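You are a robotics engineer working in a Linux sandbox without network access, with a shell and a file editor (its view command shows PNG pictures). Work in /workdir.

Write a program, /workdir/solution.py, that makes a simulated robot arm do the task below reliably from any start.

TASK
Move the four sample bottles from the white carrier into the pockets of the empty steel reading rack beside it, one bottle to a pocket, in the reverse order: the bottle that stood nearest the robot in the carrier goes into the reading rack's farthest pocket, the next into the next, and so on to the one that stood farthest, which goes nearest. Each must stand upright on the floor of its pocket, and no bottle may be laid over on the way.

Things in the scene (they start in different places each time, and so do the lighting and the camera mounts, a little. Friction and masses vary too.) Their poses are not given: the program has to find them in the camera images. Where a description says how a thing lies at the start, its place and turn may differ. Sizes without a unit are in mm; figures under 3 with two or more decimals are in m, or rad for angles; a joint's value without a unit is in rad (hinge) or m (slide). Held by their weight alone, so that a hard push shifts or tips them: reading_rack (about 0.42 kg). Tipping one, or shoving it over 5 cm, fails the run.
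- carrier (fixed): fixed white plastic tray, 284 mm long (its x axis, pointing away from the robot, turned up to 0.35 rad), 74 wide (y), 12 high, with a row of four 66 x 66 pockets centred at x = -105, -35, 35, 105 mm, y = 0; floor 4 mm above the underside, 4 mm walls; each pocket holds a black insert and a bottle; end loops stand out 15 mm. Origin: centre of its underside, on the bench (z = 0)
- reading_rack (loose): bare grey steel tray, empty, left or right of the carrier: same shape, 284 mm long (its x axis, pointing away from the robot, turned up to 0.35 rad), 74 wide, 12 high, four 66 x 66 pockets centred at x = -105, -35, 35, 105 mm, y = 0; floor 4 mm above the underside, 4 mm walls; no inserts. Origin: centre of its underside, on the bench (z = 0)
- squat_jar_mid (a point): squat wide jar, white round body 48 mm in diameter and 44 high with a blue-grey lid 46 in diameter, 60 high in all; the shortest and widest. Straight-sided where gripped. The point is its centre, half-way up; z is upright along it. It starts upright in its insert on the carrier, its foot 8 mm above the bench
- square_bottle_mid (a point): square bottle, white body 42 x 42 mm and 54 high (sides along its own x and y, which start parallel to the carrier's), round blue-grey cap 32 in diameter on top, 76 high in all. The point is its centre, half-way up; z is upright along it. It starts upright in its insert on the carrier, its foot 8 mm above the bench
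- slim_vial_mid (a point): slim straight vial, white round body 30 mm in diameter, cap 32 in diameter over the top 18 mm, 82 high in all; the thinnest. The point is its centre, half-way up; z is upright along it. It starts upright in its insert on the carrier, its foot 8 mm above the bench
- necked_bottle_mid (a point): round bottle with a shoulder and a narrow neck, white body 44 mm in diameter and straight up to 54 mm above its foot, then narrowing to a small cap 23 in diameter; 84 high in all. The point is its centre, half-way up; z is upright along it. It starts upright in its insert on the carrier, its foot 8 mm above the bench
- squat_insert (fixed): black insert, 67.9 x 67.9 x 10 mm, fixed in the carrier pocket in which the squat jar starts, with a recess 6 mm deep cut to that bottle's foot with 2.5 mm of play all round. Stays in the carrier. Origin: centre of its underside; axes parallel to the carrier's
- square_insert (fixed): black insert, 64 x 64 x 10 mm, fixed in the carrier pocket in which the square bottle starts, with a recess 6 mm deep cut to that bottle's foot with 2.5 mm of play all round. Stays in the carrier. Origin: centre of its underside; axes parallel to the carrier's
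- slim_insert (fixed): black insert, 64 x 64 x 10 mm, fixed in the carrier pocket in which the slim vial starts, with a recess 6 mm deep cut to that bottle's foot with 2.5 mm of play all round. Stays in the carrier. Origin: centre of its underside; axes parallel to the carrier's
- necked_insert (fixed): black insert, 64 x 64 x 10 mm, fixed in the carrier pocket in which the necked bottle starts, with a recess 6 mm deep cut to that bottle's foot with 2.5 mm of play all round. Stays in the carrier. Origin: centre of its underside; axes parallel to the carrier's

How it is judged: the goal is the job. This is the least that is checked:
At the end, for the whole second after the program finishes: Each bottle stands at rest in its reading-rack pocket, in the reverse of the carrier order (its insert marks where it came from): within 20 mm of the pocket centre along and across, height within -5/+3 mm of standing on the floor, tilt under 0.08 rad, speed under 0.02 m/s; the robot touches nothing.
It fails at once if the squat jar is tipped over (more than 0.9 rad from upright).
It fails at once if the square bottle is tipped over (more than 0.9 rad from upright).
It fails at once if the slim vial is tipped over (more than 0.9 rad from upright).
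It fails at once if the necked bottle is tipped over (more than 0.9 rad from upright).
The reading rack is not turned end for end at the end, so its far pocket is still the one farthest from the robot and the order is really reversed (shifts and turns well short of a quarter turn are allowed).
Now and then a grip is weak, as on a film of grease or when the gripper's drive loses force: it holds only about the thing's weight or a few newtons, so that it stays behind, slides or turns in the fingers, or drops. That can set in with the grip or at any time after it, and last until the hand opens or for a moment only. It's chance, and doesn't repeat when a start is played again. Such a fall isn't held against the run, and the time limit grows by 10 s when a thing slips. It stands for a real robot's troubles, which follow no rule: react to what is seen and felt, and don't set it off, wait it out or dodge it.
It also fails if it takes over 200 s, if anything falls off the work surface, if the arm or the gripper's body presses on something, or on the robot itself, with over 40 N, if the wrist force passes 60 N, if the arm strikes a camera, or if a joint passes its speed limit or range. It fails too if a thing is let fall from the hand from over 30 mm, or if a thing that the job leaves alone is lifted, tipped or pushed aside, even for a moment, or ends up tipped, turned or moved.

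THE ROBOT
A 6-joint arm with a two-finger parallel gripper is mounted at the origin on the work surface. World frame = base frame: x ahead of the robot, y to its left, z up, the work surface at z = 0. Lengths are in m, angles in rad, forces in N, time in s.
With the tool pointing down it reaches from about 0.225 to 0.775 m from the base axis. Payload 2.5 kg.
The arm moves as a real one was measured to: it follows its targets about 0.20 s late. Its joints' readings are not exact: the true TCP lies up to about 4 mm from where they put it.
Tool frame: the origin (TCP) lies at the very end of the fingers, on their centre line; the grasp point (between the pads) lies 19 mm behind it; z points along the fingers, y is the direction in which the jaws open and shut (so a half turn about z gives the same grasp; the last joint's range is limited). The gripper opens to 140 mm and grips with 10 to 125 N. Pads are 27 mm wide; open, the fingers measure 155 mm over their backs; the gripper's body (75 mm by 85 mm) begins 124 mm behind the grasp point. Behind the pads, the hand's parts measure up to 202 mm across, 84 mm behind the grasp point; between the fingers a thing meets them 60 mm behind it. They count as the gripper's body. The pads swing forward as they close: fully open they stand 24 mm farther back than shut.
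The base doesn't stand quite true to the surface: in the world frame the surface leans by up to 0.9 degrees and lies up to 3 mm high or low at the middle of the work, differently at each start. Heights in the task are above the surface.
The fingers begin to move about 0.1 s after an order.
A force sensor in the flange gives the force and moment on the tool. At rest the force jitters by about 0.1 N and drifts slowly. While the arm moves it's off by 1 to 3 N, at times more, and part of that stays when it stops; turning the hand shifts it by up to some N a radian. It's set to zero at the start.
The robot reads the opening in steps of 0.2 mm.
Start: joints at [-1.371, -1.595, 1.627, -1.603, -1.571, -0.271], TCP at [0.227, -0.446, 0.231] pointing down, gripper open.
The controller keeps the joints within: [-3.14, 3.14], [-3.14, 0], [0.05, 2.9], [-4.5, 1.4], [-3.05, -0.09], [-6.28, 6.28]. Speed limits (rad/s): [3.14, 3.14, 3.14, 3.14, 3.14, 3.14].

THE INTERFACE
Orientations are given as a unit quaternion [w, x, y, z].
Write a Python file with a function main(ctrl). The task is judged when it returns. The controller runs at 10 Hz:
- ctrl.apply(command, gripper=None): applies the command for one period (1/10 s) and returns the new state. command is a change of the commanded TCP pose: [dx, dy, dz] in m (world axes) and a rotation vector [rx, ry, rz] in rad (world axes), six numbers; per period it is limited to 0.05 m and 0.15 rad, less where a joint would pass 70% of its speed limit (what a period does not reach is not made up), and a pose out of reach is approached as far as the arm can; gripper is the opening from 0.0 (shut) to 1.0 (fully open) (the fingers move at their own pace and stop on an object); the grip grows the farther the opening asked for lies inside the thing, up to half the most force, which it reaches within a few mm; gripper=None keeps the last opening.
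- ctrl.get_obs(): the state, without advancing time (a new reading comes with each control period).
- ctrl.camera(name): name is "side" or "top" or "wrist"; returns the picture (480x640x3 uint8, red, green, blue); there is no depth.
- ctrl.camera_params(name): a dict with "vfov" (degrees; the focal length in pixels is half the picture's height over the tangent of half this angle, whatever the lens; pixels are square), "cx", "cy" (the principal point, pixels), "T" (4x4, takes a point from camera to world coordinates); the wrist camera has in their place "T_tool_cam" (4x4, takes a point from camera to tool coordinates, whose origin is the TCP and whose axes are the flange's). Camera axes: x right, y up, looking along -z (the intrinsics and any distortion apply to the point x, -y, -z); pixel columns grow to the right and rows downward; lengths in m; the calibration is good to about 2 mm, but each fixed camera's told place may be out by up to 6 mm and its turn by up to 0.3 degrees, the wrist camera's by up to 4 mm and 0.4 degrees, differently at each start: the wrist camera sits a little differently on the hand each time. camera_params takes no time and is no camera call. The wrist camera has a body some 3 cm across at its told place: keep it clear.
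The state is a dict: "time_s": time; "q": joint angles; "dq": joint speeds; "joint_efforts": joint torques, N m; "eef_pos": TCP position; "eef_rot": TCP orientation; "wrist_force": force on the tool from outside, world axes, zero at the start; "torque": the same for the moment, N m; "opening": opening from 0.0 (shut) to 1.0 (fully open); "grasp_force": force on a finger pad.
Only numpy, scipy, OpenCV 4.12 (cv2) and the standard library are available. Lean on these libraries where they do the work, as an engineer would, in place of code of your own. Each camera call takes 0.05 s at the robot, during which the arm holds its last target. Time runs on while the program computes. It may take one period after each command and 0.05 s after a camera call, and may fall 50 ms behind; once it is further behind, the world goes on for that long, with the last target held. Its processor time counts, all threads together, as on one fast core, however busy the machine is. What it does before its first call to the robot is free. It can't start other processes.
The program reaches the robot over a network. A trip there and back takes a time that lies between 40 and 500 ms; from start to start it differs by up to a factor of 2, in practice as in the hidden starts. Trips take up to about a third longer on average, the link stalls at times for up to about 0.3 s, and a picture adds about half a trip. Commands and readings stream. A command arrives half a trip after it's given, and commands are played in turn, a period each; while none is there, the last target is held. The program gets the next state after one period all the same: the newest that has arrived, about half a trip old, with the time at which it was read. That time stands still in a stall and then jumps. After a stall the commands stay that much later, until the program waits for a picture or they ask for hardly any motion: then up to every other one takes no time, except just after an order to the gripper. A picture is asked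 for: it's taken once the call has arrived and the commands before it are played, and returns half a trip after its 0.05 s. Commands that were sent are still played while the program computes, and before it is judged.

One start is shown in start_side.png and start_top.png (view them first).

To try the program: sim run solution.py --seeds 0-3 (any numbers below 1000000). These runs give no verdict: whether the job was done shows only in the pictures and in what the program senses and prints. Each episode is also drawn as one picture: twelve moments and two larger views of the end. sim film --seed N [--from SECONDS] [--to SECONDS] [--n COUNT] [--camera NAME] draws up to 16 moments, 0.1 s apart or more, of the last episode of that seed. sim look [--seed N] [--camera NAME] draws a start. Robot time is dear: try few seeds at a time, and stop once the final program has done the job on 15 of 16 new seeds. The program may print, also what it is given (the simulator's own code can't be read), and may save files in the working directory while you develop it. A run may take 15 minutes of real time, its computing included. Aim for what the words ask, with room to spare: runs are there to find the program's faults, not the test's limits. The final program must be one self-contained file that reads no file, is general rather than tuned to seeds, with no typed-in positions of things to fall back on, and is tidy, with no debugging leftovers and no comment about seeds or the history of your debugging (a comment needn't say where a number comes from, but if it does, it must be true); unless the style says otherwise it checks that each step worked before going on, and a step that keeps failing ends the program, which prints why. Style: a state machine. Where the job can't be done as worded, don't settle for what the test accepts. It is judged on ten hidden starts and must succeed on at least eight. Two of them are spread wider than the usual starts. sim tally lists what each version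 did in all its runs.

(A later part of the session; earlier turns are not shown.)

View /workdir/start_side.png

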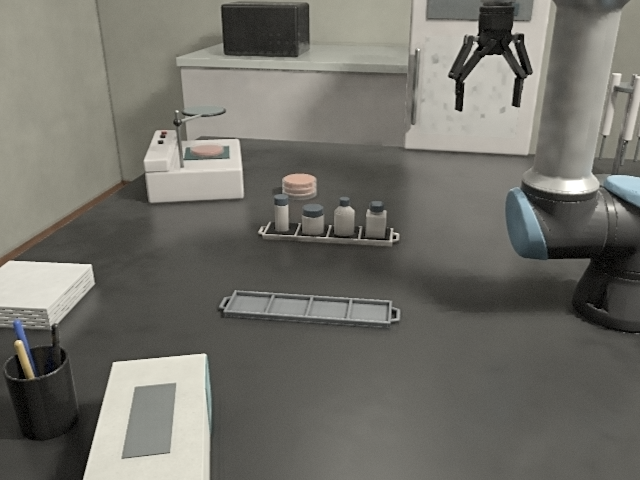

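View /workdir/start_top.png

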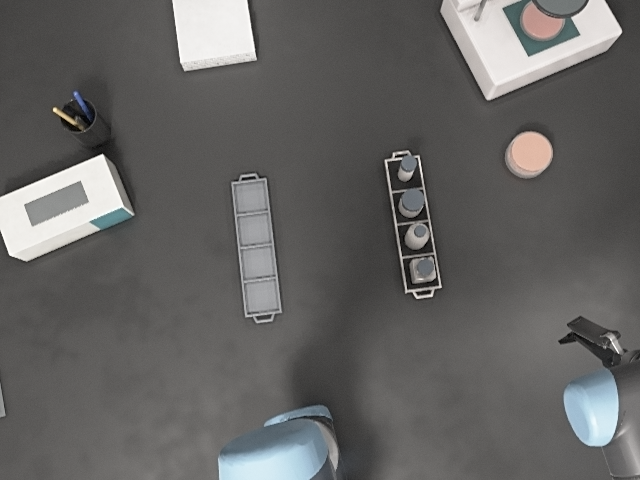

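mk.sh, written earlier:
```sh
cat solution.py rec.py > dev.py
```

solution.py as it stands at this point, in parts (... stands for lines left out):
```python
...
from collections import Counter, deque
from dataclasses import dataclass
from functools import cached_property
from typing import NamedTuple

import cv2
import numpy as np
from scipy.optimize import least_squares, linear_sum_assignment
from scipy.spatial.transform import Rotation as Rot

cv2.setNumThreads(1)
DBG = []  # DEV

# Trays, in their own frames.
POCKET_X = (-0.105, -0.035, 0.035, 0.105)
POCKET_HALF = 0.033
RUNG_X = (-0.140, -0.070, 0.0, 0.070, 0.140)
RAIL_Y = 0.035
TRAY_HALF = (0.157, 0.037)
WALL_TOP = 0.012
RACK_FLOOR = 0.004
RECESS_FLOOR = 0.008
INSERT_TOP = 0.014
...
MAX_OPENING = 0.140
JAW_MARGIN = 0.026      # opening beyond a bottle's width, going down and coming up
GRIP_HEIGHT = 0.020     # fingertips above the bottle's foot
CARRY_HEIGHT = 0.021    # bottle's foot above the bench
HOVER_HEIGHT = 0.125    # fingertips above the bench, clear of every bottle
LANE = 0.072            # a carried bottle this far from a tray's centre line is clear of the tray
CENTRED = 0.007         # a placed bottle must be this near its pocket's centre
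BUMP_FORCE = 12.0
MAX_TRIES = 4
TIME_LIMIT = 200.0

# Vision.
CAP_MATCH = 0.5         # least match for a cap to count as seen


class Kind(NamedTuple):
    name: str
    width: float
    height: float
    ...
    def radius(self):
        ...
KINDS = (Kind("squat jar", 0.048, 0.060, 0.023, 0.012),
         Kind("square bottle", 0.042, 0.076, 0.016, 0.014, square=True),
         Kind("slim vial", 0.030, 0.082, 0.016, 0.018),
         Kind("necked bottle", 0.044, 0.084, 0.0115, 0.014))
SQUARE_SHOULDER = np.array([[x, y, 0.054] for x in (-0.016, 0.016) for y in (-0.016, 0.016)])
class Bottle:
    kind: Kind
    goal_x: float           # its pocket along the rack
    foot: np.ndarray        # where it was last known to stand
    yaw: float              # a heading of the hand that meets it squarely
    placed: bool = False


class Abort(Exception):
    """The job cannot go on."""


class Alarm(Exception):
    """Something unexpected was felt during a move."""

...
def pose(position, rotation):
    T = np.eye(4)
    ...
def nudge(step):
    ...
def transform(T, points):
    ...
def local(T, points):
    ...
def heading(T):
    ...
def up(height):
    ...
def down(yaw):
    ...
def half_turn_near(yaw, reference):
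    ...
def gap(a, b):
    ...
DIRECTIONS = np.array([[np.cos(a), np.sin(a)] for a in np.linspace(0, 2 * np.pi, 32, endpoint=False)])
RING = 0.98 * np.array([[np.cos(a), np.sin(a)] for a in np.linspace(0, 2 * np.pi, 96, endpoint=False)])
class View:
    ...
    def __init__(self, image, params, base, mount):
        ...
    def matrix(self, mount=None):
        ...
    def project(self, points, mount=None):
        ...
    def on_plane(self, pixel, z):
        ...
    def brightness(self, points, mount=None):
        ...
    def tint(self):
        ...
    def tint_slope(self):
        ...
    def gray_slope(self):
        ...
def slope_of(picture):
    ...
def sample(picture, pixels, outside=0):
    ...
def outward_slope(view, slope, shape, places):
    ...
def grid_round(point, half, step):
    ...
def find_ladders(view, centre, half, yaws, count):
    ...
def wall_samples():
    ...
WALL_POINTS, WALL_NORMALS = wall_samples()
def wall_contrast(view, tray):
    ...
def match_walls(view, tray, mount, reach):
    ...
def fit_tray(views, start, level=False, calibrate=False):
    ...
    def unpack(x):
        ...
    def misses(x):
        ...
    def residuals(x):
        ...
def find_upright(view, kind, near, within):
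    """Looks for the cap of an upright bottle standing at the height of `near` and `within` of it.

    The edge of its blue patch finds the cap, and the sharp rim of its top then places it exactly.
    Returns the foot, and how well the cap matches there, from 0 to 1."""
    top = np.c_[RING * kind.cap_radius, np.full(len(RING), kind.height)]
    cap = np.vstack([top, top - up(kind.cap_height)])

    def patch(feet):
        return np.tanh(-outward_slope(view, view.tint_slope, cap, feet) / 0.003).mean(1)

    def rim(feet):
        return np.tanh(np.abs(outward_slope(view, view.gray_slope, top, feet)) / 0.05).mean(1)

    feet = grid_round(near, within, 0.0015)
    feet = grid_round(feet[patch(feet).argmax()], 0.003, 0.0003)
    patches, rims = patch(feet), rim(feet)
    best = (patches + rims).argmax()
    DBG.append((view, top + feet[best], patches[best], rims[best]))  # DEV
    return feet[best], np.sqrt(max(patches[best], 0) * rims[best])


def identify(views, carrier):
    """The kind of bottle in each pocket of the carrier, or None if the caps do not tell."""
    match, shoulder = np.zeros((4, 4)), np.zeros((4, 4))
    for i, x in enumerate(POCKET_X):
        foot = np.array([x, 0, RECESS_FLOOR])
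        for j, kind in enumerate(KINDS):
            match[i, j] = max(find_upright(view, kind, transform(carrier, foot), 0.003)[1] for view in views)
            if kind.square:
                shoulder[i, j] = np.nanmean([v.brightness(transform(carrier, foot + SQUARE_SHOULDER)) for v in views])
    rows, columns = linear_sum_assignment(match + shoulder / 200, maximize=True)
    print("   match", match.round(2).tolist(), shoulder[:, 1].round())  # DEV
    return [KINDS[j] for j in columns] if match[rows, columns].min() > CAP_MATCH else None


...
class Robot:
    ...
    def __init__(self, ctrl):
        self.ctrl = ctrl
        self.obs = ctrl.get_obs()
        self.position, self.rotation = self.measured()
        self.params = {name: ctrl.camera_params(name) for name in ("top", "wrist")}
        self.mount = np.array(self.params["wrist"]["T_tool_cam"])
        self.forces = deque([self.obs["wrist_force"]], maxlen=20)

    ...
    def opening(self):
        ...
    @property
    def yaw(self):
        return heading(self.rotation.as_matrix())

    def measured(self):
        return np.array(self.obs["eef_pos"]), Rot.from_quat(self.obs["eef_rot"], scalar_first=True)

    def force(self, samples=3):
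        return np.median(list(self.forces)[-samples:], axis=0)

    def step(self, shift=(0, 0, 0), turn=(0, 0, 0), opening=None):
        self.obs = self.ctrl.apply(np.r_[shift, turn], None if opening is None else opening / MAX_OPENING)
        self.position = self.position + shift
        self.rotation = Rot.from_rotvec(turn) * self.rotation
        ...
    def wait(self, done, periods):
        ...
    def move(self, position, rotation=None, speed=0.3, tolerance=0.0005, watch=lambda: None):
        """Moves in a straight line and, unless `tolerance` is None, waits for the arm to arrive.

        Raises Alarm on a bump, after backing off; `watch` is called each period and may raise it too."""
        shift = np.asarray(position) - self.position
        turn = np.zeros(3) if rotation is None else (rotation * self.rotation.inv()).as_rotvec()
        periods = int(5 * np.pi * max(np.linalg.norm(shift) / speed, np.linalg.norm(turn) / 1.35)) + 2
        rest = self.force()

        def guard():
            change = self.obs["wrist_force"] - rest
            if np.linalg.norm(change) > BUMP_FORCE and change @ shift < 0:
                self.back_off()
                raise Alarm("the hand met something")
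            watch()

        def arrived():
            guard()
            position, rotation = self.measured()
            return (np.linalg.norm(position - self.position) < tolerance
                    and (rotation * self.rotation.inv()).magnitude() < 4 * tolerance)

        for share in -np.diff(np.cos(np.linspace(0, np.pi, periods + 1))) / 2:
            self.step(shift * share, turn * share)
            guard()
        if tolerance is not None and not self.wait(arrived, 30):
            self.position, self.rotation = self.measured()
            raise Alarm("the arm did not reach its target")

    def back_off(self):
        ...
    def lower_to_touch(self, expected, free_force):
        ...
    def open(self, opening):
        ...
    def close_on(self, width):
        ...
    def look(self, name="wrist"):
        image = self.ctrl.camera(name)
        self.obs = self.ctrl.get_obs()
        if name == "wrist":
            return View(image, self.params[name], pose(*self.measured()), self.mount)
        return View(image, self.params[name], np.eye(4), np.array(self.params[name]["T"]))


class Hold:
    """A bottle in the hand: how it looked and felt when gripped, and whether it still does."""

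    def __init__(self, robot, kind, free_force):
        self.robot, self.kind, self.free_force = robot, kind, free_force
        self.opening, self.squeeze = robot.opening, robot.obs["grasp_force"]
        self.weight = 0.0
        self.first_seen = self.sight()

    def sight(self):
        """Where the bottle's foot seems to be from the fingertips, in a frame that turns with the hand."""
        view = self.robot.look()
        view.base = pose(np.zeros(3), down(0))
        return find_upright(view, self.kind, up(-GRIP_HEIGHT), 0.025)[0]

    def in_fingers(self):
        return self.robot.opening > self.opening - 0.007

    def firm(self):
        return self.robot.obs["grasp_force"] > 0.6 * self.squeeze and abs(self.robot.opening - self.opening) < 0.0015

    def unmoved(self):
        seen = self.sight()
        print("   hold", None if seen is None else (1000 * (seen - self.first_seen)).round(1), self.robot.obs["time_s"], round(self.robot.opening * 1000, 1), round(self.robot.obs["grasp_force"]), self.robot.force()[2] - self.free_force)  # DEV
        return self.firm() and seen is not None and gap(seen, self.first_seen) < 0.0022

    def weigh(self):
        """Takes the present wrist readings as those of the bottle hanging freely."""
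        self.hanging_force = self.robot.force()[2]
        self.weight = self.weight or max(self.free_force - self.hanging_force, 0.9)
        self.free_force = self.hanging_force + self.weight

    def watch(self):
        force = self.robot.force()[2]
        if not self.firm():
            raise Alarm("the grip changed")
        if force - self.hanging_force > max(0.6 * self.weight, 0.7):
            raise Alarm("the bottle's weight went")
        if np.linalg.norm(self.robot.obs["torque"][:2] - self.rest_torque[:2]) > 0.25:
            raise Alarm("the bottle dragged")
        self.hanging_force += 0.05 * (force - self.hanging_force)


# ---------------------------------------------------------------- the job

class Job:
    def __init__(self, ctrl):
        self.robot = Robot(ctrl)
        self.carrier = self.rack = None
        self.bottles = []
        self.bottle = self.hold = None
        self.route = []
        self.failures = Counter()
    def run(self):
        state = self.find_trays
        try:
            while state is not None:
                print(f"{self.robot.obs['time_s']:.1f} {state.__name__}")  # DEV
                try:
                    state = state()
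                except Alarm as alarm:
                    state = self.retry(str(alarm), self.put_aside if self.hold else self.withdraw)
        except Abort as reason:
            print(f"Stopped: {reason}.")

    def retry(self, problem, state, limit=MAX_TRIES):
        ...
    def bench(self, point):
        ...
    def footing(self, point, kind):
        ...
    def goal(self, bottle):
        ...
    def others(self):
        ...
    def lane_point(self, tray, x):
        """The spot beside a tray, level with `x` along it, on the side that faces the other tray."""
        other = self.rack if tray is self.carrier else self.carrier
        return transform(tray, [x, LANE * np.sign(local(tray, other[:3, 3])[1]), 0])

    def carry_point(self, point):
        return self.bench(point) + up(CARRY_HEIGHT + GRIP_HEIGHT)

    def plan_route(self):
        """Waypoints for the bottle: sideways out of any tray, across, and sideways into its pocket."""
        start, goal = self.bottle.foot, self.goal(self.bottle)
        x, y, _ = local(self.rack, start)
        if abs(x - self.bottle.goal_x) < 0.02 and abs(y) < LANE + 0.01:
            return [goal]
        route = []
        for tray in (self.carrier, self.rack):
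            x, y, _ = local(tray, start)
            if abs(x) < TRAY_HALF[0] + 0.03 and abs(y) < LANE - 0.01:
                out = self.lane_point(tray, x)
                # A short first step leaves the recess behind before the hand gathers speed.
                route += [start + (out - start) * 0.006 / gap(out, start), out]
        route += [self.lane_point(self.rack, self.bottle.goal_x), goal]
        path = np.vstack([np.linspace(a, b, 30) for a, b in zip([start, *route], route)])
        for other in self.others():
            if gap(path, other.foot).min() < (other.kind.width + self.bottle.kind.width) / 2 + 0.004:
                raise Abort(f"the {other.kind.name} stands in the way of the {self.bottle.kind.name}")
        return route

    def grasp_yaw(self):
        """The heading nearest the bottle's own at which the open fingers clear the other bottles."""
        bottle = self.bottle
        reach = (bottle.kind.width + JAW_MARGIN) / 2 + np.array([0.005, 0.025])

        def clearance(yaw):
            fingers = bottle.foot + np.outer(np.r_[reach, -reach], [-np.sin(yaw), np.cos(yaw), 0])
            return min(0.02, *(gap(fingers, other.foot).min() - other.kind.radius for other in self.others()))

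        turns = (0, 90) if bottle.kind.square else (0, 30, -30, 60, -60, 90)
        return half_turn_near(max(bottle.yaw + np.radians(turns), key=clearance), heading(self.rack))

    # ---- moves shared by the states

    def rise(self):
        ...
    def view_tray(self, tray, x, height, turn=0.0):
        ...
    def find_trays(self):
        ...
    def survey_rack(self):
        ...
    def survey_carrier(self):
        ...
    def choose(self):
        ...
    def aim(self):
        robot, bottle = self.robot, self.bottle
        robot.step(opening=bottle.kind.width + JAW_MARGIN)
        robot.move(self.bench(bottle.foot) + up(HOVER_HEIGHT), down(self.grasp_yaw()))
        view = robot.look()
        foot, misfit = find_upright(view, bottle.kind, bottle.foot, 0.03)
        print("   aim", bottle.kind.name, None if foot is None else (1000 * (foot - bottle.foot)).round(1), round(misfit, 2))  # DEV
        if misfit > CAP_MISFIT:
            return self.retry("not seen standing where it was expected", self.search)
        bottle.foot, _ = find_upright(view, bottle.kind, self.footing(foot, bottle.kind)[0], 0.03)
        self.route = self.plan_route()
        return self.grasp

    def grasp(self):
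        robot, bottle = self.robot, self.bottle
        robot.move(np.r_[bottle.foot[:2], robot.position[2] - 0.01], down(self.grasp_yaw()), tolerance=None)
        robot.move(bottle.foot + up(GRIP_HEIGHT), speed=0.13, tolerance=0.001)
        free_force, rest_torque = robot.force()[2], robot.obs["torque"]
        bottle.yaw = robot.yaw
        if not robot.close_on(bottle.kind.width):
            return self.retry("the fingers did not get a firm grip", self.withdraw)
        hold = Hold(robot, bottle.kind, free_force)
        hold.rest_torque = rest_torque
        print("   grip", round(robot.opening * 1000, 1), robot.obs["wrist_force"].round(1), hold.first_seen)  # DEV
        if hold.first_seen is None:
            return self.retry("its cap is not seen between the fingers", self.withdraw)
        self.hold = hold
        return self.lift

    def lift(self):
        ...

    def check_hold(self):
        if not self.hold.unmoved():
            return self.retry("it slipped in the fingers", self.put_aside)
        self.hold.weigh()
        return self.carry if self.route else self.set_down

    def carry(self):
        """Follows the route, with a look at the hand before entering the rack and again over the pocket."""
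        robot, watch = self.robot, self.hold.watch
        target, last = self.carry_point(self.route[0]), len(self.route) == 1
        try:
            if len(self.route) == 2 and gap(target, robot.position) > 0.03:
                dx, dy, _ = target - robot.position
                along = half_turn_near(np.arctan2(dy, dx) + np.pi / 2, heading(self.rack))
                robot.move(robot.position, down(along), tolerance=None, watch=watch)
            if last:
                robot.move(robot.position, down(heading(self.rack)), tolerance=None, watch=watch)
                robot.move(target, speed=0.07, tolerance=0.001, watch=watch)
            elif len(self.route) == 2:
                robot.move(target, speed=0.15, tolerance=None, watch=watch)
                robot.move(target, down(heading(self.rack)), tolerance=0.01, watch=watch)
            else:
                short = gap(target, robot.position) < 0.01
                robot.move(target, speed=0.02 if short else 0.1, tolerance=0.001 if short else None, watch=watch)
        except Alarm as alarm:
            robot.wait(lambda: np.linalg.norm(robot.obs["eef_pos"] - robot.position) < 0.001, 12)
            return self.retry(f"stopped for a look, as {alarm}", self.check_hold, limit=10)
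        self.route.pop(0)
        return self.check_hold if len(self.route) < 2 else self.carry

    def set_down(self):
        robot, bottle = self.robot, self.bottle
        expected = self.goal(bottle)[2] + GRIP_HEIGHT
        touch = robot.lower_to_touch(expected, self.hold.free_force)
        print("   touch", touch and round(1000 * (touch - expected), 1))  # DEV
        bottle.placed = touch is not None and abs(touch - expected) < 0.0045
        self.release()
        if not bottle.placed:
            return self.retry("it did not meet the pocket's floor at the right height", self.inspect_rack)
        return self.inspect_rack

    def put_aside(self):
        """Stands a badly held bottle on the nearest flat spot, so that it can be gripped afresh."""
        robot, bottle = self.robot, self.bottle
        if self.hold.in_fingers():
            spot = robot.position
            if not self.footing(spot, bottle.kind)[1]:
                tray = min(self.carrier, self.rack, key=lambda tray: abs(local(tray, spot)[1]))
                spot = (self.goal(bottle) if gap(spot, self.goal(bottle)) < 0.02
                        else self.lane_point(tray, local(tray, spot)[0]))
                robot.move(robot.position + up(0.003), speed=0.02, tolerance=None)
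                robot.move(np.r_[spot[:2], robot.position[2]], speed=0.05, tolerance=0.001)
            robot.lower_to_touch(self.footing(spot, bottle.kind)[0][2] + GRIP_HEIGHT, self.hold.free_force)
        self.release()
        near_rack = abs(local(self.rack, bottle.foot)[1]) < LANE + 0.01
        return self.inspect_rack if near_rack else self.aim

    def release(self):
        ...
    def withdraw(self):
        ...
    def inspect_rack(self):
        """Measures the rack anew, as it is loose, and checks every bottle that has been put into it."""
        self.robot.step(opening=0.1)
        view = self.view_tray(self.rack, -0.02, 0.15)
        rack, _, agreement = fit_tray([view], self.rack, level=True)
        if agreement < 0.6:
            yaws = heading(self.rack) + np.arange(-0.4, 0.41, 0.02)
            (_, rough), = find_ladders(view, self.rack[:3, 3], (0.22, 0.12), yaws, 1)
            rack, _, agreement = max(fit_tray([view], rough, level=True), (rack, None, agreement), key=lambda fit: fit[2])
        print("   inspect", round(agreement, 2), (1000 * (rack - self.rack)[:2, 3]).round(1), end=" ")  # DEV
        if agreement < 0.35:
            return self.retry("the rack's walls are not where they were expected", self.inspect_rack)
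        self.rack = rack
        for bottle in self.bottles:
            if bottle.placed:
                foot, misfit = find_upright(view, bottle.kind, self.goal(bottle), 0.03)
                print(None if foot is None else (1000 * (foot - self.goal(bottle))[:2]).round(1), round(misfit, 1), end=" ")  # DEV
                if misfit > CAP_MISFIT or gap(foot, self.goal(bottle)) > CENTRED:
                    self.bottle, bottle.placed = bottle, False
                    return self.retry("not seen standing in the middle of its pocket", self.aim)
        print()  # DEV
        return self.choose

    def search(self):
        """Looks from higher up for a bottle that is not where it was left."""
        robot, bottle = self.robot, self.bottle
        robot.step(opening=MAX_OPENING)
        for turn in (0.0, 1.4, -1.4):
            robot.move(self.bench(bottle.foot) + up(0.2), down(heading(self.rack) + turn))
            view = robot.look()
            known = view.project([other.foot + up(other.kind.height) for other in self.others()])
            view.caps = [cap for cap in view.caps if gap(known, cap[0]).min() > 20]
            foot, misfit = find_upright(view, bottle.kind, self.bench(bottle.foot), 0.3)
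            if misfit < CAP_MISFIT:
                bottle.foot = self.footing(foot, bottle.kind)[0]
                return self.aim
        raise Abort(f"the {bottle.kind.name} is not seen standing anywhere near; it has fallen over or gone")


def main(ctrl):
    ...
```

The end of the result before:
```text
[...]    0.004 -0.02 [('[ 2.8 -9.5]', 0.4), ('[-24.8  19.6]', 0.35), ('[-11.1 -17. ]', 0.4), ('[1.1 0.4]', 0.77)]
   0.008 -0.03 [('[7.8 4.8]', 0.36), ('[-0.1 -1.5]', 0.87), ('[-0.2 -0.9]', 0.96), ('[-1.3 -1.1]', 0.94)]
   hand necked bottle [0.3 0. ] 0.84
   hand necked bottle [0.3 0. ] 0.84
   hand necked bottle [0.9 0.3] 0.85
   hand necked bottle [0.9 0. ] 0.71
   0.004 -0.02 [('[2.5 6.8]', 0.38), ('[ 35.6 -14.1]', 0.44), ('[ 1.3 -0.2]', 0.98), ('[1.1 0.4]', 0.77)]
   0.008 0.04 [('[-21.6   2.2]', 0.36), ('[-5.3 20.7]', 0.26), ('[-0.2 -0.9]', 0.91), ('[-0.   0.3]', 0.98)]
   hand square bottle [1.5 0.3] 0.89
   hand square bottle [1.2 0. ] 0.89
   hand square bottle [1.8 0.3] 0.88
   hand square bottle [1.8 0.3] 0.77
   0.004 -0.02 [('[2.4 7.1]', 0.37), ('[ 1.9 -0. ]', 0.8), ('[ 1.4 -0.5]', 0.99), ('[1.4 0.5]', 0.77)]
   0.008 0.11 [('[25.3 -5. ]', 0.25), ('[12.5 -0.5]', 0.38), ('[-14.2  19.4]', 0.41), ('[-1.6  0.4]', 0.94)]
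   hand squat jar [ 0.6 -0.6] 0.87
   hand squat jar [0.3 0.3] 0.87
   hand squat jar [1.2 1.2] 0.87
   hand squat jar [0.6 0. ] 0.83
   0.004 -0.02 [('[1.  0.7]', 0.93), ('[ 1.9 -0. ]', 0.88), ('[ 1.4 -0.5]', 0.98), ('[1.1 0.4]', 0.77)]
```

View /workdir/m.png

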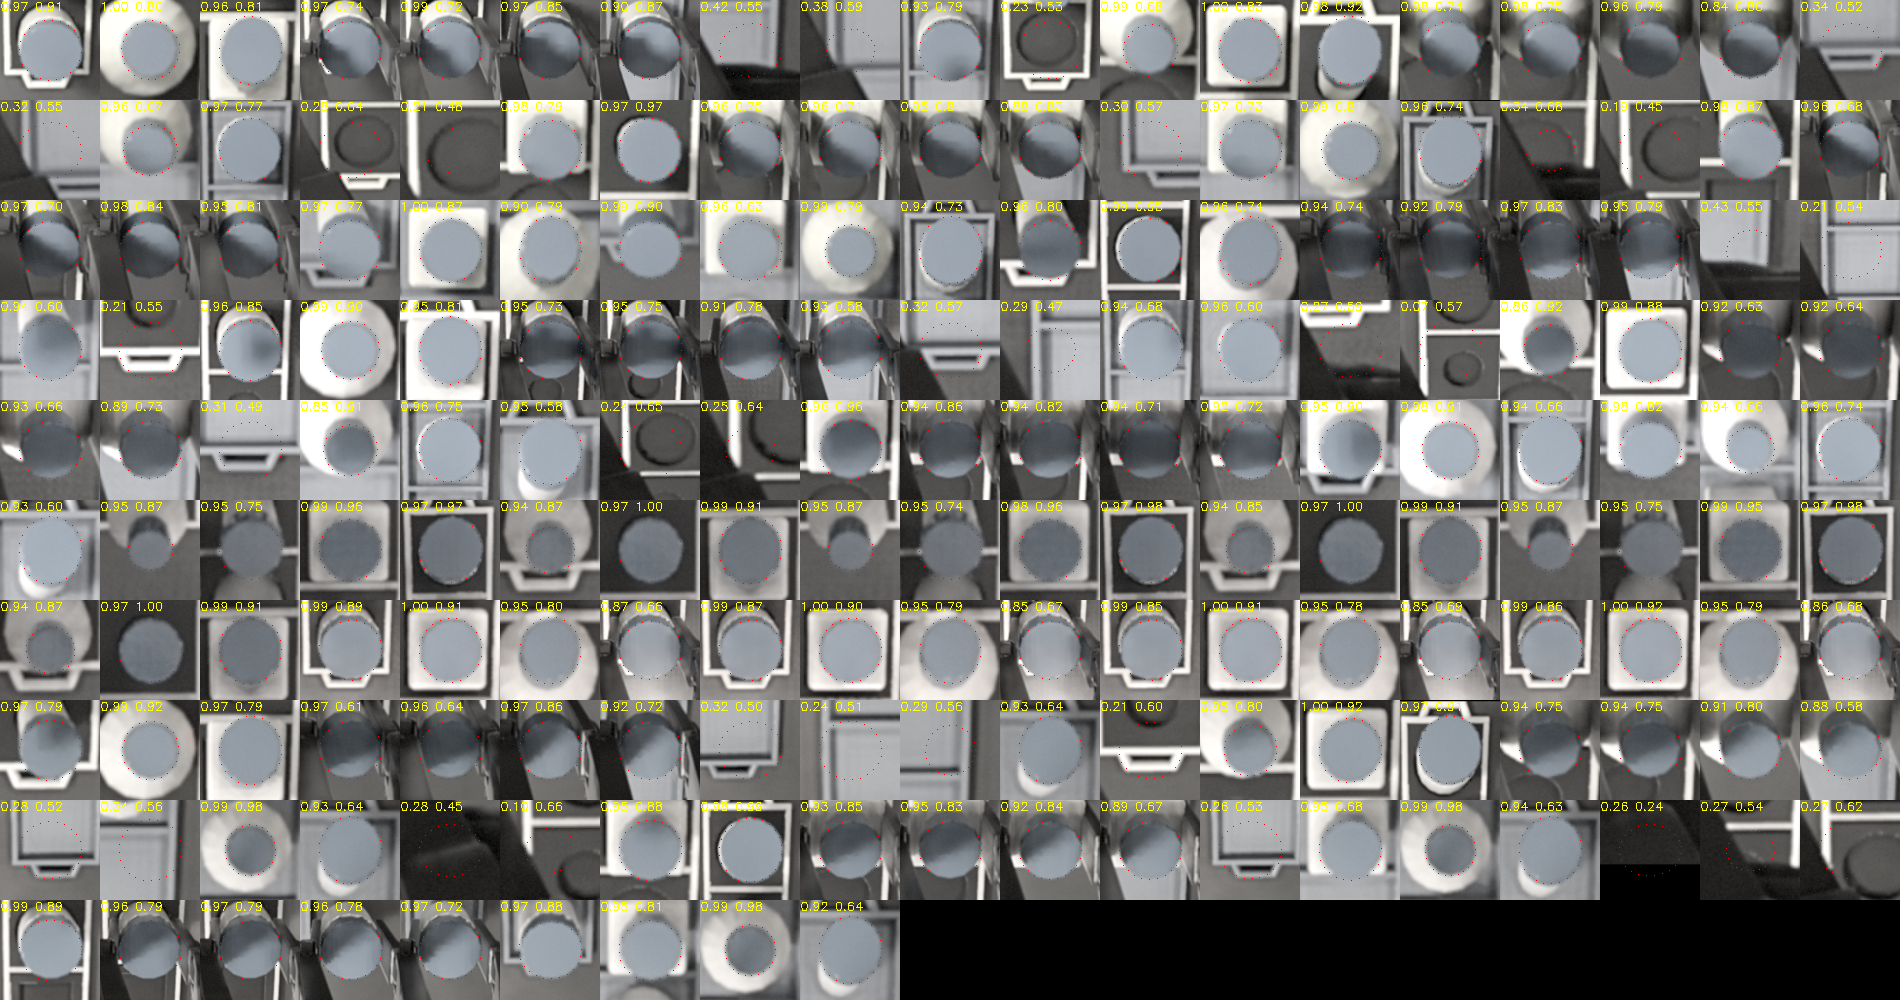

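```bash
cd /workdir; python3 - <<'E'
s=open('solution.py').read()
def between(a,b,new):
    global s
    i=s.index(a); j=s.index(b,i); s=s[:i]+new+s[j:]
def rep(a,b):
    global s
    assert s.count(a)==1,(a,s.count(a)); s=s.replace(a,b)
rep("np.sqrt(max(patches[best], 0) * rims[best])","(2 * patches[best] + rims[best]) / 3")
rep("    DBG.append((view, top + feet[best], patches[best], rims[best]))  # DEV\n","")
rep("DBG = []  # DEV\n","")
rep("CAP_MATCH = 0.5 ","CAP_MATCH = 0.63")
rep('''class Abort(Exception)''','''class Leg(NamedTuple):
    """One move of the hand with a bottle in it."""
    point: np.ndarray
    yaw: float
    speed: float = 0.1
    tolerance: float | None = None      # wait for the arm to come this near
    look: bool = False                  # then check the bottle by sight


class Abort(Exception)''')
rep('''        self.forces = deque([self.obs["wrist_force"]], maxlen=20)''','''        self.forces = deque([self.obs["wrist_force"]], maxlen=7)''')
rep('''    def force(self, samples=3):
        return np.median(list(self.forces)[-samples:], axis=0)''','''    def lift_force(self, samples=3):
        """The upward force on the hand, filtered."""
        return np.median([force[2] for force in self.forces][-samples:])''')
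between('        rest = self.force()','        def arrived','''        length = np.linalg.norm(shift)
        may_bump = length > 0.001 and shift[2] < 0.9 * length

        def guard():
            if may_bump and (self.forces[0] - self.forces[-1]) @ shift > BUMP_FORCE * length:
                self.back_off()
                raise Alarm("the hand met something")
            watch()

''')
between('class Hold:','# ---------------------------------------------------------------- the job','''class Hold:
    """A bottle in the hand: how it looked and felt when gripped, and whether it still does."""

    def __init__(self, robot, kind, free_force, free_torque):
        self.robot, self.kind = robot, kind
        self.free_force, self.free_torque = free_force, free_torque
        self.opening, self.squeeze = robot.opening, robot.obs["grasp_force"]
        self.weight = self.hanging_force = None
        self.first_seen = self.sight()

    def sight(self):
        """Where the bottle's foot seems to be, in a frame that moves with the hand; None if unseen."""
        view = self.robot.look()
        view.base = pose(np.zeros(3), down(0))
        foot, match = find_upright(view, self.kind, up(-GRIP_HEIGHT), 0.015)
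        self.dev = round(match, 2)  # DEV
        return foot if match > CAP_MATCH else None

    def in_fingers(self):
        return self.robot.opening > self.opening - 0.007

    def firm(self):
        return self.robot.obs["grasp_force"] > 0.6 * self.squeeze and abs(self.robot.opening - self.opening) < 0.0015

    def unmoved(self):
        seen = self.sight()
        print("   hold", None if seen is None else (1000 * (seen - self.first_seen)[:2]).round(1), self.dev, round(self.robot.opening * 1000, 1), round(self.robot.obs["grasp_force"]), round(self.robot.lift_force() - self.free_force, 2))  # DEV
        return self.firm() and seen is not None and gap(seen, self.first_seen) < SLIP_SEEN

    def weigh(self):
        """Takes the present wrist force as that of the bottle hanging freely."""
        self.hanging_force = self.robot.lift_force(5)
        self.weight = self.weight or max(self.free_force - self.hanging_force, 0.9)
        self.free_force = self.hanging_force + self.weight

    def watch(self):
        force = self.robot.lift_force()
        if not self.firm():
            raise Alarm("the grip changed")
        if force - self.hanging_force > max(0.6 * self.weight, 0.7):
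            raise Alarm("the bottle's weight went")
        if gap(self.robot.obs["torque"], self.free_torque) > DRAG_TORQUE:
            raise Alarm("the bottle dragged")
        self.hanging_force += 0.05 * (force - self.hanging_force)


''')
rep("BUMP_FORCE = 12.0\n","SLIP_SEEN = 0.0024      # shift of the cap in the hand that counts as a slip\nBUMP_FORCE = 12.0\nDRAG_TORQUE = 0.22\n")
between('    def plan_route','    def grasp_yaw','''    def plan_route(self):
        """The bottle's way: sideways out of any tray, across with the jaws in line, sideways into its pocket."""
        bottle = self.bottle
        point, yaw = bottle.foot, bottle.yaw
        goal, rack_yaw = self.goal(bottle), heading(self.rack)
        route = []
        x, y, _ = local(self.rack, point)
        if abs(x - bottle.goal_x) > 0.02 or abs(y) > LANE + 0.01:
            for tray in (self.carrier, self.rack):
                x, y, _ = local(tray, point)
                if abs(x) < TRAY_HALF[0] + 0.03 and abs(y) < LANE - 0.01:
                    out = self.lane_point(tray, x)
                    # A short first step leaves the recess behind before the hand gathers speed.
                    route += [Leg(point + (out - point) * 0.006 / gap(out, point), yaw, 0.02, 0.002), Leg(out, yaw)]
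                    point = out
            entry = self.lane_point(self.rack, bottle.goal_x)
            dx, dy, _ = entry - point
            yaw = half_turn_near(np.arctan2(dy, dx) + np.pi / 2, rack_yaw)
            route += [Leg(point, yaw), Leg(entry, yaw, 0.15)]
            point = entry
        route += [Leg(point, rack_yaw, tolerance=0.01, look=True), Leg(goal, rack_yaw, 0.07, 0.002, look=True)]

        points = [bottle.foot, *(leg.point for leg in route)]
        path = np.vstack([np.linspace(a, b, 30) for a, b in zip(points, points[1:])])
        for other in self.others():
            if gap(path, other.foot).min() < (other.kind.width + bottle.kind.width) / 2 + 0.002:
                raise Abort(f"the {other.kind.name} stands in the way of the {bottle.kind.name}")
        return route

''')
between('        foot, misfit = find_upright(view, bottle.kind, bottle.foot','        print("   grip"','''        foot, match = find_upright(view, bottle.kind, bottle.foot, 0.03)
        print("   aim", bottle.kind.name, (1000 * (foot - bottle.foot)).round(1), round(match, 2))  # DEV
        if match < CAP_MATCH:
            return self.retry("not seen standing where it was expected", self.search)
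        bottle.foot, _ = find_upright(view, bottle.kind, self.footing(foot, bottle.kind)[0], 0.006)
        bottle.yaw = self.grasp_yaw()
        self.route = self.plan_route()
        return self.grasp

    def grasp(self):
        robot, bottle = self.robot, self.bottle
        above = np.r_[bottle.foot[:2], robot.position[2] - 0.005]
        robot.move(above, down(bottle.yaw), tolerance=0.002 if gap(above, robot.position) > 0.005 else None)
        robot.move(bottle.foot + up(GRIP_HEIGHT), speed=0.13, tolerance=0.001)
        free_force, free_torque = robot.lift_force(), robot.obs["torque"]
        if not robot.close_on(bottle.kind.width):
            return self.retry("the fingers did not get a firm grip", self.withdraw)
        hold = Hold(robot, bottle.kind, free_force, free_torque)
''')
between('    def carry(self):','    def set_down','''    def carry(self):
        robot, leg = self.robot, self.route[0]
        try:
            robot.move(self.carry_point(leg.point), down(leg.yaw), leg.speed, leg.tolerance, self.hold.watch)
        except Alarm as alarm:
            robot.wait(lambda: np.linalg.norm(robot.obs["eef_pos"] - robot.position) < 0.001, 12)
            return self.retry(f"stopped for a look, as {alarm}", self.check_hold, limit=10)
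        self.route.pop(0)
        return self.check_hold if leg.look else self.carry

''')
rep("[0][2] + GRIP_HEIGHT, self.hold.free_force)","[0][2] + GRIP_HEIGHT + 0.003, self.hold.free_force)")
between('                foot, misfit = find_upright(view, bottle.kind, self.goal','                    self.bottle, bottle.placed','''                foot, match = find_upright(view, bottle.kind, self.goal(bottle), 0.015)
                print((1000 * (foot - self.goal(bottle))[:2]).round(1), round(match, 2), end=" ")  # DEV
                if match < CAP_MATCH or gap(foot, self.goal(bottle)) > CENTRED:
''')
between('            known = view.project','        raise Abort(f"the {bottle.kind.name} is not seen','''            sightings = [find_upright(view, bottle.kind, tile, 0.025)
                         for tile in grid_round(self.bench(bottle.foot), 0.15, 0.05)]
            for foot, match in sorted(sightings, key=lambda sighting: -sighting[1]):
                if match > CAP_MATCH and all(gap(foot, other.foot) > 0.033 for other in self.others()):
                    bottle.foot = self.footing(foot, bottle.kind)[0]
                    return self.aim
''')
rep('''                print(f"{self.robot.obs['time_s']:.1f} {state.__name__}")  # DEV\n''','''                if state.__name__ in ("aim", "put_aside", "search", "withdraw"): print(f"{self.robot.obs['time_s']:.1f} {state.__name__}")  # DEV\n''')
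rep('''    print("   match", match.round(2).tolist(), shoulder[:, 1].round())  # DEV''','''    print("   match", match[rows, columns].round(2), shoulder[:, 1].round())  # DEV''')
open('solution.py','w').write(s)
E
sh mk.sh; sim run dev.py --seeds 4,6,7,8
```

```text
seed 4: ran (133.33 s, 0.52 s of it while the program computed)
  peaks (forces smoothed over 0.04 s; joint_speed as a share of its limit): {'wrist_N': 19.73, 'joint_speed': 0.41}
  printed:
       trays [(0.89, array([0.522, 0.228]), np.float64(-0.3), np.float32(3.501008)), (0.79, array([ 0.507, -0.094]), np.float64(-0.24), np.float32(0.99395835))]
       rack 1.0 [0.009  0.0019 0.0016] [ 1.e-03 -6.e-04  1.e+00] [-0.001  -0.0015  0.0003]
       match [0.93 0.98 0.97 0.97] [144.  59. 184. 120.]
       carrier 0.8466666666666667 [0.0056 0.0041 0.0004] [ 3.2e-03 -9.0e-04  1.0e+00] ['necked bottle', 'slim vial', 'square bottle', 'squat jar']
    15.1 aim
       aim necked bottle [0.3 0.3 0. ] 0.9
       grip 41.8 [-2.3 -6.1 11.5] [ 0.0003 -0.0003 -0.02  ]
       hold [-0.6  0.3] 0.76 41.6 62 -1.5
       hold [1.2 0.6] 0.75 41.6 62 -1.25
       hold [1.2 0.6] 0.74 41.6 62 -1.58
       touch -0.2
       inspect 1.0 [-0.1  0. ] [0.6 1.5] 0.94 
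    38.1 aim
       aim slim vial [ 0.6 -0.6  0. ] 0.94
       grip 30.6 [ 2.9 -2.1  2.3] [ 0.0003  0.     -0.02  ]
       hold [-0.3  0. ] 0.85 30.6 61 -0.8
       hold [-0.3 -0.3] 0.82 30.6 61 -1.01
       hold [-0.6  0. ] 0.78 30.6 61 -0.9
       touch -0.5
       inspect 1.0 [ 0.1 -0. ] [0.6 1.5] 0.94 [0.  0.3] 0.82 
    60.5 aim
       aim square bottle [ 0.6 -0.6  0. ] 0.94
       grip 40.4 [ 0.9 -4.   5.1] [-0.0003 -0.0003 -0.02  ]
       hold [0. 0.] 0.85 40.4 62 -1.44
       hold [-0.   0.3] 0.81 40.4 62 -1.35
       hold [0.3 0.3] 0.81 40.4 62 -1.21
       touch -0.0
       inspect 0.97 [-0.1  0.1] [0.9 1.5] 0.94 [0.3 0.3] 0.86 [0.3 0.3] 0.88 
    80.6 aim
       aim squat jar [ 0.3 -0.9  0. ] 0.95
       grip 46.8 [ 2.5 -2.4  1.8] [ 0.    0.   -0.02]
       hold [0.6 0. ] 0.9 46.8 24 -2.29
    87.5 s: squat jar: it slipped in the fingers
    87.5 put_aside
    91.7 aim
       aim squat jar [-0.3  0.   0. ] 0.94
       grip 47.4 [ 3.  -2.4  1.6] [ 8.67361738e-19  0.00000000e+00 -2.00000000e-02]
       hold [6.  2.4] 0.72 47.0 13 -1.78
    96.5 s: squat jar: it slipped in the fingers
    96.5 put_aside
    99.4 aim
       aim squat jar [0.  0.6 0. ] 0.95
       grip 45.0 [ 1.4 -3.5  6.6] [ 0.    0.   -0.02]
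       hold [0.3 0. ] 0.88 45.0 62 -2.15
       hold [0.3 0.6] 0.82 47.0 18 -1.96
    111.0 s: squat jar: it slipped in the fingers
    111.0 put_aside
       inspect 0.97 [ 0.  -0.2] [0.6 1.5] 0.94 [0.3 0.3] 0.86 [1.5 0.6] 0.86 
    116.9 aim
       aim squat jar [0.  0.3 0. ] 0.96
       grip 45.0 [ 1.7 -1.3  9.4] [ 0.      0.0015 -0.02  ]
       hold [ 0.6 -0.9] 0.81 45.0 62 -1.71
       hold [ 0.6 -0.9] 0.81 45.0 62 -2.07
       hold [-0.3 -0.6] 0.77 45.0 62 -1.7
       touch 0.8
       inspect 0.92 [0.1 0.1] [0.6 1.5] 0.94 [0.  0.3] 0.86 [0.  0.3] 0.93 [ 0.9 -0.3] 0.88 
    All four bottles stand in the reading rack, in reverse order.
    saved d/run_20914687_451.pkl
seed 6: ran (101.96 s, 0.53 s of it while the program computed)
  peaks (forces smoothed over 0.04 s; joint_speed as a share of its limit): {'wrist_N': 14.64, 'joint_speed': 0.41}
  printed:
       trays [(0.85, array([ 0.583, -0.056]), np.float64(-0.12), np.float32(1.0493902)), (0.81, array([0.564, 0.228]), np.float64(-0.1), np.float32(2.9215858))]
       rack 1.0 [0.0042 0.002  0.0055] [ 9.e-04 -6.e-04  1.e+00] [ 0.     -0.0029  0.001 ]
       match [0.94 0.98 0.97 0.97] [138. 208. 124.  56.]
       carrier 0.8 [0.0045 0.0028 0.0056] [ 2.7e-03 -8.0e-04  1.0e+00] ['squat jar', 'square bottle', 'necked bottle', 'slim vial']
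    14.7 aim
       aim squat jar [-0.6  0.3  0. ] 0.96
       grip 44.8 [-9.5 -3.  10.9] [ 0.0015 -0.0009 -0.02  ]
       hold [-1.2  0.6] 0.79 44.6 62 -1.07
       hold [-0.3  0.9] 0.86 44.6 62 -1.46
       hold [0.  0.6] 0.85 44.6 62 -1.02
       touch -1.2
       inspect 0.97 [-0.1 -0.1] [1.2 1.8] 0.85 
    37.5 aim
       aim square bottle [ 0.  -0.9  0. ] 0.93
       grip 40.0 [-6.7 -1.1  5.2] [-0.0006 -0.0003 -0.02  ]
       hold [0. 0.] 0.92 40.0 62 -1.44
       hold [1.2 0.3] 0.85 40.0 62 -1.04
       hold [1.5 0. ] 0.85 40.0 62 -1.52
       touch -0.8
       inspect 0.97 [0.1 0. ] [0.3 0.9] 0.84 [1.2 0.6] 0.98 
    59.1 aim
       aim necked bottle [-0.6 -0.9  0. ] 0.92
       grip 41.4 [-6.7 -1.8  5.3] [ 0.0006  0.     -0.02  ]
       hold [0. 0.] 0.91 41.4 62 -1.31
       hold [0.9 0. ] 0.83 41.4 62 -0.88
       hold [0.9 0. ] 0.76 41.4 62 -1.65
       touch -0.2
       inspect 0.97 [-0.   0.1] [0.3 0.9] 0.83 [1.5 0.6] 0.98 [3.9 0. ] 0.85 
    78.3 aim
       aim slim vial [ 0.6 -1.2  0. ] 0.97
       grip 30.4 [-5.4 -0.3  1.5] [-0.0006  0.0003 -0.02  ]
       hold [ 0.  -0.3] 0.95 30.4 61 -0.91
       hold [0.6 0. ] 0.9 30.4 61 -0.94
       hold [ 0.9 -0.3] 0.88 30.4 61 -1.05
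       touch -0.0
       inspect 0.93 [ 0.2 -0. ] [0.6 1.8] 0.84 [1.5 0.6] 0.98 [3.9 0.3] 0.84 [0.6 0. ] 0.88 
    All four bottles stand in the reading rack, in reverse order.
    saved d/run_20886829_451.pkl
seed 7: ran (102.91 s, 0.57 s of it while the program computed)
  peaks (forces smoothed over 0.04 s; joint_speed as a share of its limit): {'wrist_N': 13.54, 'joint_speed': 0.41}
  printed:
       trays [(0.78, array([0.593, 0.233]), np.float64(0.22), np.float32(1.0313176)), (0.77, array([ 0.58, -0.08]), np.float64(-0.18), np.float32(3.7079144))]
       rack 1.0 [0.0023 0.0013 0.0071] [-0.0097 -0.004   0.9999] [ 0.0003 -0.0007  0.0012]
       match [0.95 0.94 0.95 0.97] [217. 158. 165.  74.]
       carrier 0.84 [0.0028 0.0018 0.0022] [-1.3e-03 -4.0e-04  1.0e+00] ['square bottle', 'necked bottle', 'squat jar', 'slim vial']
    16.2 aim
       aim square bottle [-1.5  0.   0. ] 0.93
       grip 40.2 [-5.8  1.1  8.4] [ 0.0006  0.     -0.02  ]
       hold [0.3 0. ] 0.9 40.2 62 -1.33
       hold [0. 0.] 0.91 40.2 62 -1.62
       hold [0.3 0. ] 0.85 40.2 62 -1.34
       touch 1.2
       inspect 1.0 [-0.  0.] [0.6 0.6] 0.93 
    37.6 aim
       aim necked bottle [-1.8 -1.2  0. ] 0.87
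       grip 41.6 [-5.4  3.6  9. ] [ 0.0003  0.     -0.02  ]
       hold [0. 0.] 0.93 41.4 62 -1.5
       hold [0.  0.6] 0.9 41.4 62 -0.97
       hold [ 0.6 -0.6] 0.8 41.4 62 -1.87
       touch 0.4
       inspect 1.0 [ 0.1 -0. ] [0.3 1.2] 0.93 [-0.6  0.3] 0.94 
    58.4 aim
       aim squat jar [-1.5  0.   0. ] 0.94
       grip 44.8 [-4.3  1.3  7.7] [ 0.0003 -0.0006 -0.02  ]
       hold [0.  0.3] 0.92 45.2 53 -1.8
       hold [0.3 0.3] 0.83 45.2 53 -1.39
       hold [0.6 0.3] 0.81 45.2 53 -1.95
       touch -0.5
       inspect 0.96 [-0.1  0. ] [0.6 0.9] 0.93 [-0.3  0.3] 0.94 [1.8 0.6] 0.91 
    78.4 aim
       aim slim vial [-2.1 -2.4  0. ] 0.92
       grip 30.6 [-2.6  1.8  1.8] [ 8.67361738e-19 -6.00000000e-04 -2.00000000e-02]
       hold [0. 0.] 0.93 30.6 61 -1.58
       hold [0.  0.6] 0.96 30.6 61 -1.18
       hold [0.  0.6] 0.94 30.6 61 -1.89
       touch -1.8
       inspect 0.92 [0.1 0.1] [0.6 0.6] 0.93 [-0.3  0.3] 0.95 [1.5 0.6] 0.91 [0.6 0.3] 0.96 
    All four bottles stand in the reading rack, in reverse order.
    saved d/run_20876683_451.pkl
seed 8: ran (117.22 s, 0.53 s of it while the program computed)
  peaks (forces smoothed over 0.04 s; joint_speed as a share of its limit): {'wrist_N': 15.73, 'joint_speed': 0.41}
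  printed:
       trays [(0.88, array([0.546, 0.093]), np.float64(0.2), np.float32(4.7723465)), (0.83, array([ 0.568, -0.272]), np.float64(-0.08), np.float32(1.0278009))]
       rack 1.0 [0.0021 0.0033 0.0023] [-2.3e-03 -9.0e-04  1.0e+00] [ 0.0004 -0.0007  0.0004]
       match [0.97 0.98 0.98 0.98] [134. 218.  58. 135.]
       carrier 0.8533333333333334 [0.0013 0.0041 0.0008] [2.e-04 3.e-04 1.e+00] ['squat jar', 'square bottle', 'slim vial', 'necked bottle']
    15.2 aim
       aim squat jar [-0.9 -0.3  0. ] 0.97
       grip 44.8 [ 2.6 -0.3 12.9] [ 0.0006  0.0006 -0.02  ]
       hold [-0.3  0. ] 0.76 44.8 62 -1.69
    21.6 s: squat jar: stopped for a look, as the grip changed
       hold [-0.3  0. ] 0.82 46.0 35 -1.82
    21.9 s: squat jar: it slipped in the fingers
    21.9 put_aside
    26.2 aim
       aim squat jar [-0.9 -0.3  0. ] 0.95
       grip 44.8 [ 1.9  2.5 13.9] [ 0.0012  0.0006 -0.02  ]
       hold [-0.3  0. ] 0.78 44.8 62 -1.57
       hold [-0.3 -1.2] 0.82 44.8 62 -0.99
       hold [0. 0.] 0.74 44.8 62 -1.69
       touch -0.4
       inspect 0.99 [-0.1 -0.1] [1.8 0.3] 0.89 
    48.2 aim
       aim square bottle [-0.9  0.   0. ] 0.95
       grip 40.2 [ 5.4 -1.2  7.5] [-0.0006  0.0006 -0.02  ]
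       hold [0. 0.] 0.94 40.2 62 -2.11
       hold [ 0.6 -0.3] 0.92 40.2 62 -1.75
       hold [ 0.6 -0.3] 0.86 40.2 62 -2.55
       touch -0.4
       inspect 1.0 [-0.1 -0.1] [2.1 0.6] 0.9 [1.5 0.9] 0.99 
    69.9 aim
       aim slim vial [-1.2 -0.6  0. ] 0.98
       grip 30.4 [7.9 0.4 2.6] [-0.0003  0.     -0.02  ]
       hold [0.3 0.3] 0.95 30.4 61 -1.22
       hold [0.9 0.9] 0.9 30.4 61 -0.95
       hold [0.9 0.9] 0.86 30.4 61 -1.64
       touch -0.5
       inspect 0.93 [-0.1  0.1] [2.1 0.6] 0.89 [1.8 0.6] 0.99 [1.5 0.9] 0.88 
    92.0 aim
       aim necked bottle [-0.9  0.3  0. ] 0.95
       grip 41.4 [ 6.7 -1.1  5.5] [-0.0003  0.0006 -0.02  ]
       hold [0. 0.] 0.94 41.4 62 -2.1
       hold [0.6 0. ] 0.86 41.4 62 -1.98
       hold [0.6 0. ] 0.85 41.4 62 -2.11
       touch 0.1
       inspect 0.91 [0.2 0. ] [2.1 0.6] 0.9 [1.8 0.9] 0.99 [1.2 0.3] 0.9 [1.5 0.6] 0.94 
    All four bottles stand in the reading rack, in reverse order.
    saved d/run_20893881_451.pkl
seed 4 drawn, picture: /workdir/pics/film_10_4.png
seed 6 drawn, picture: /workdir/pics/film_10_6.png
seed 7 drawn, picture: /workdir/pics/film_10_7.png
seed 8 drawn, picture: /workdir/pics/film_10_8.png
4 run
```

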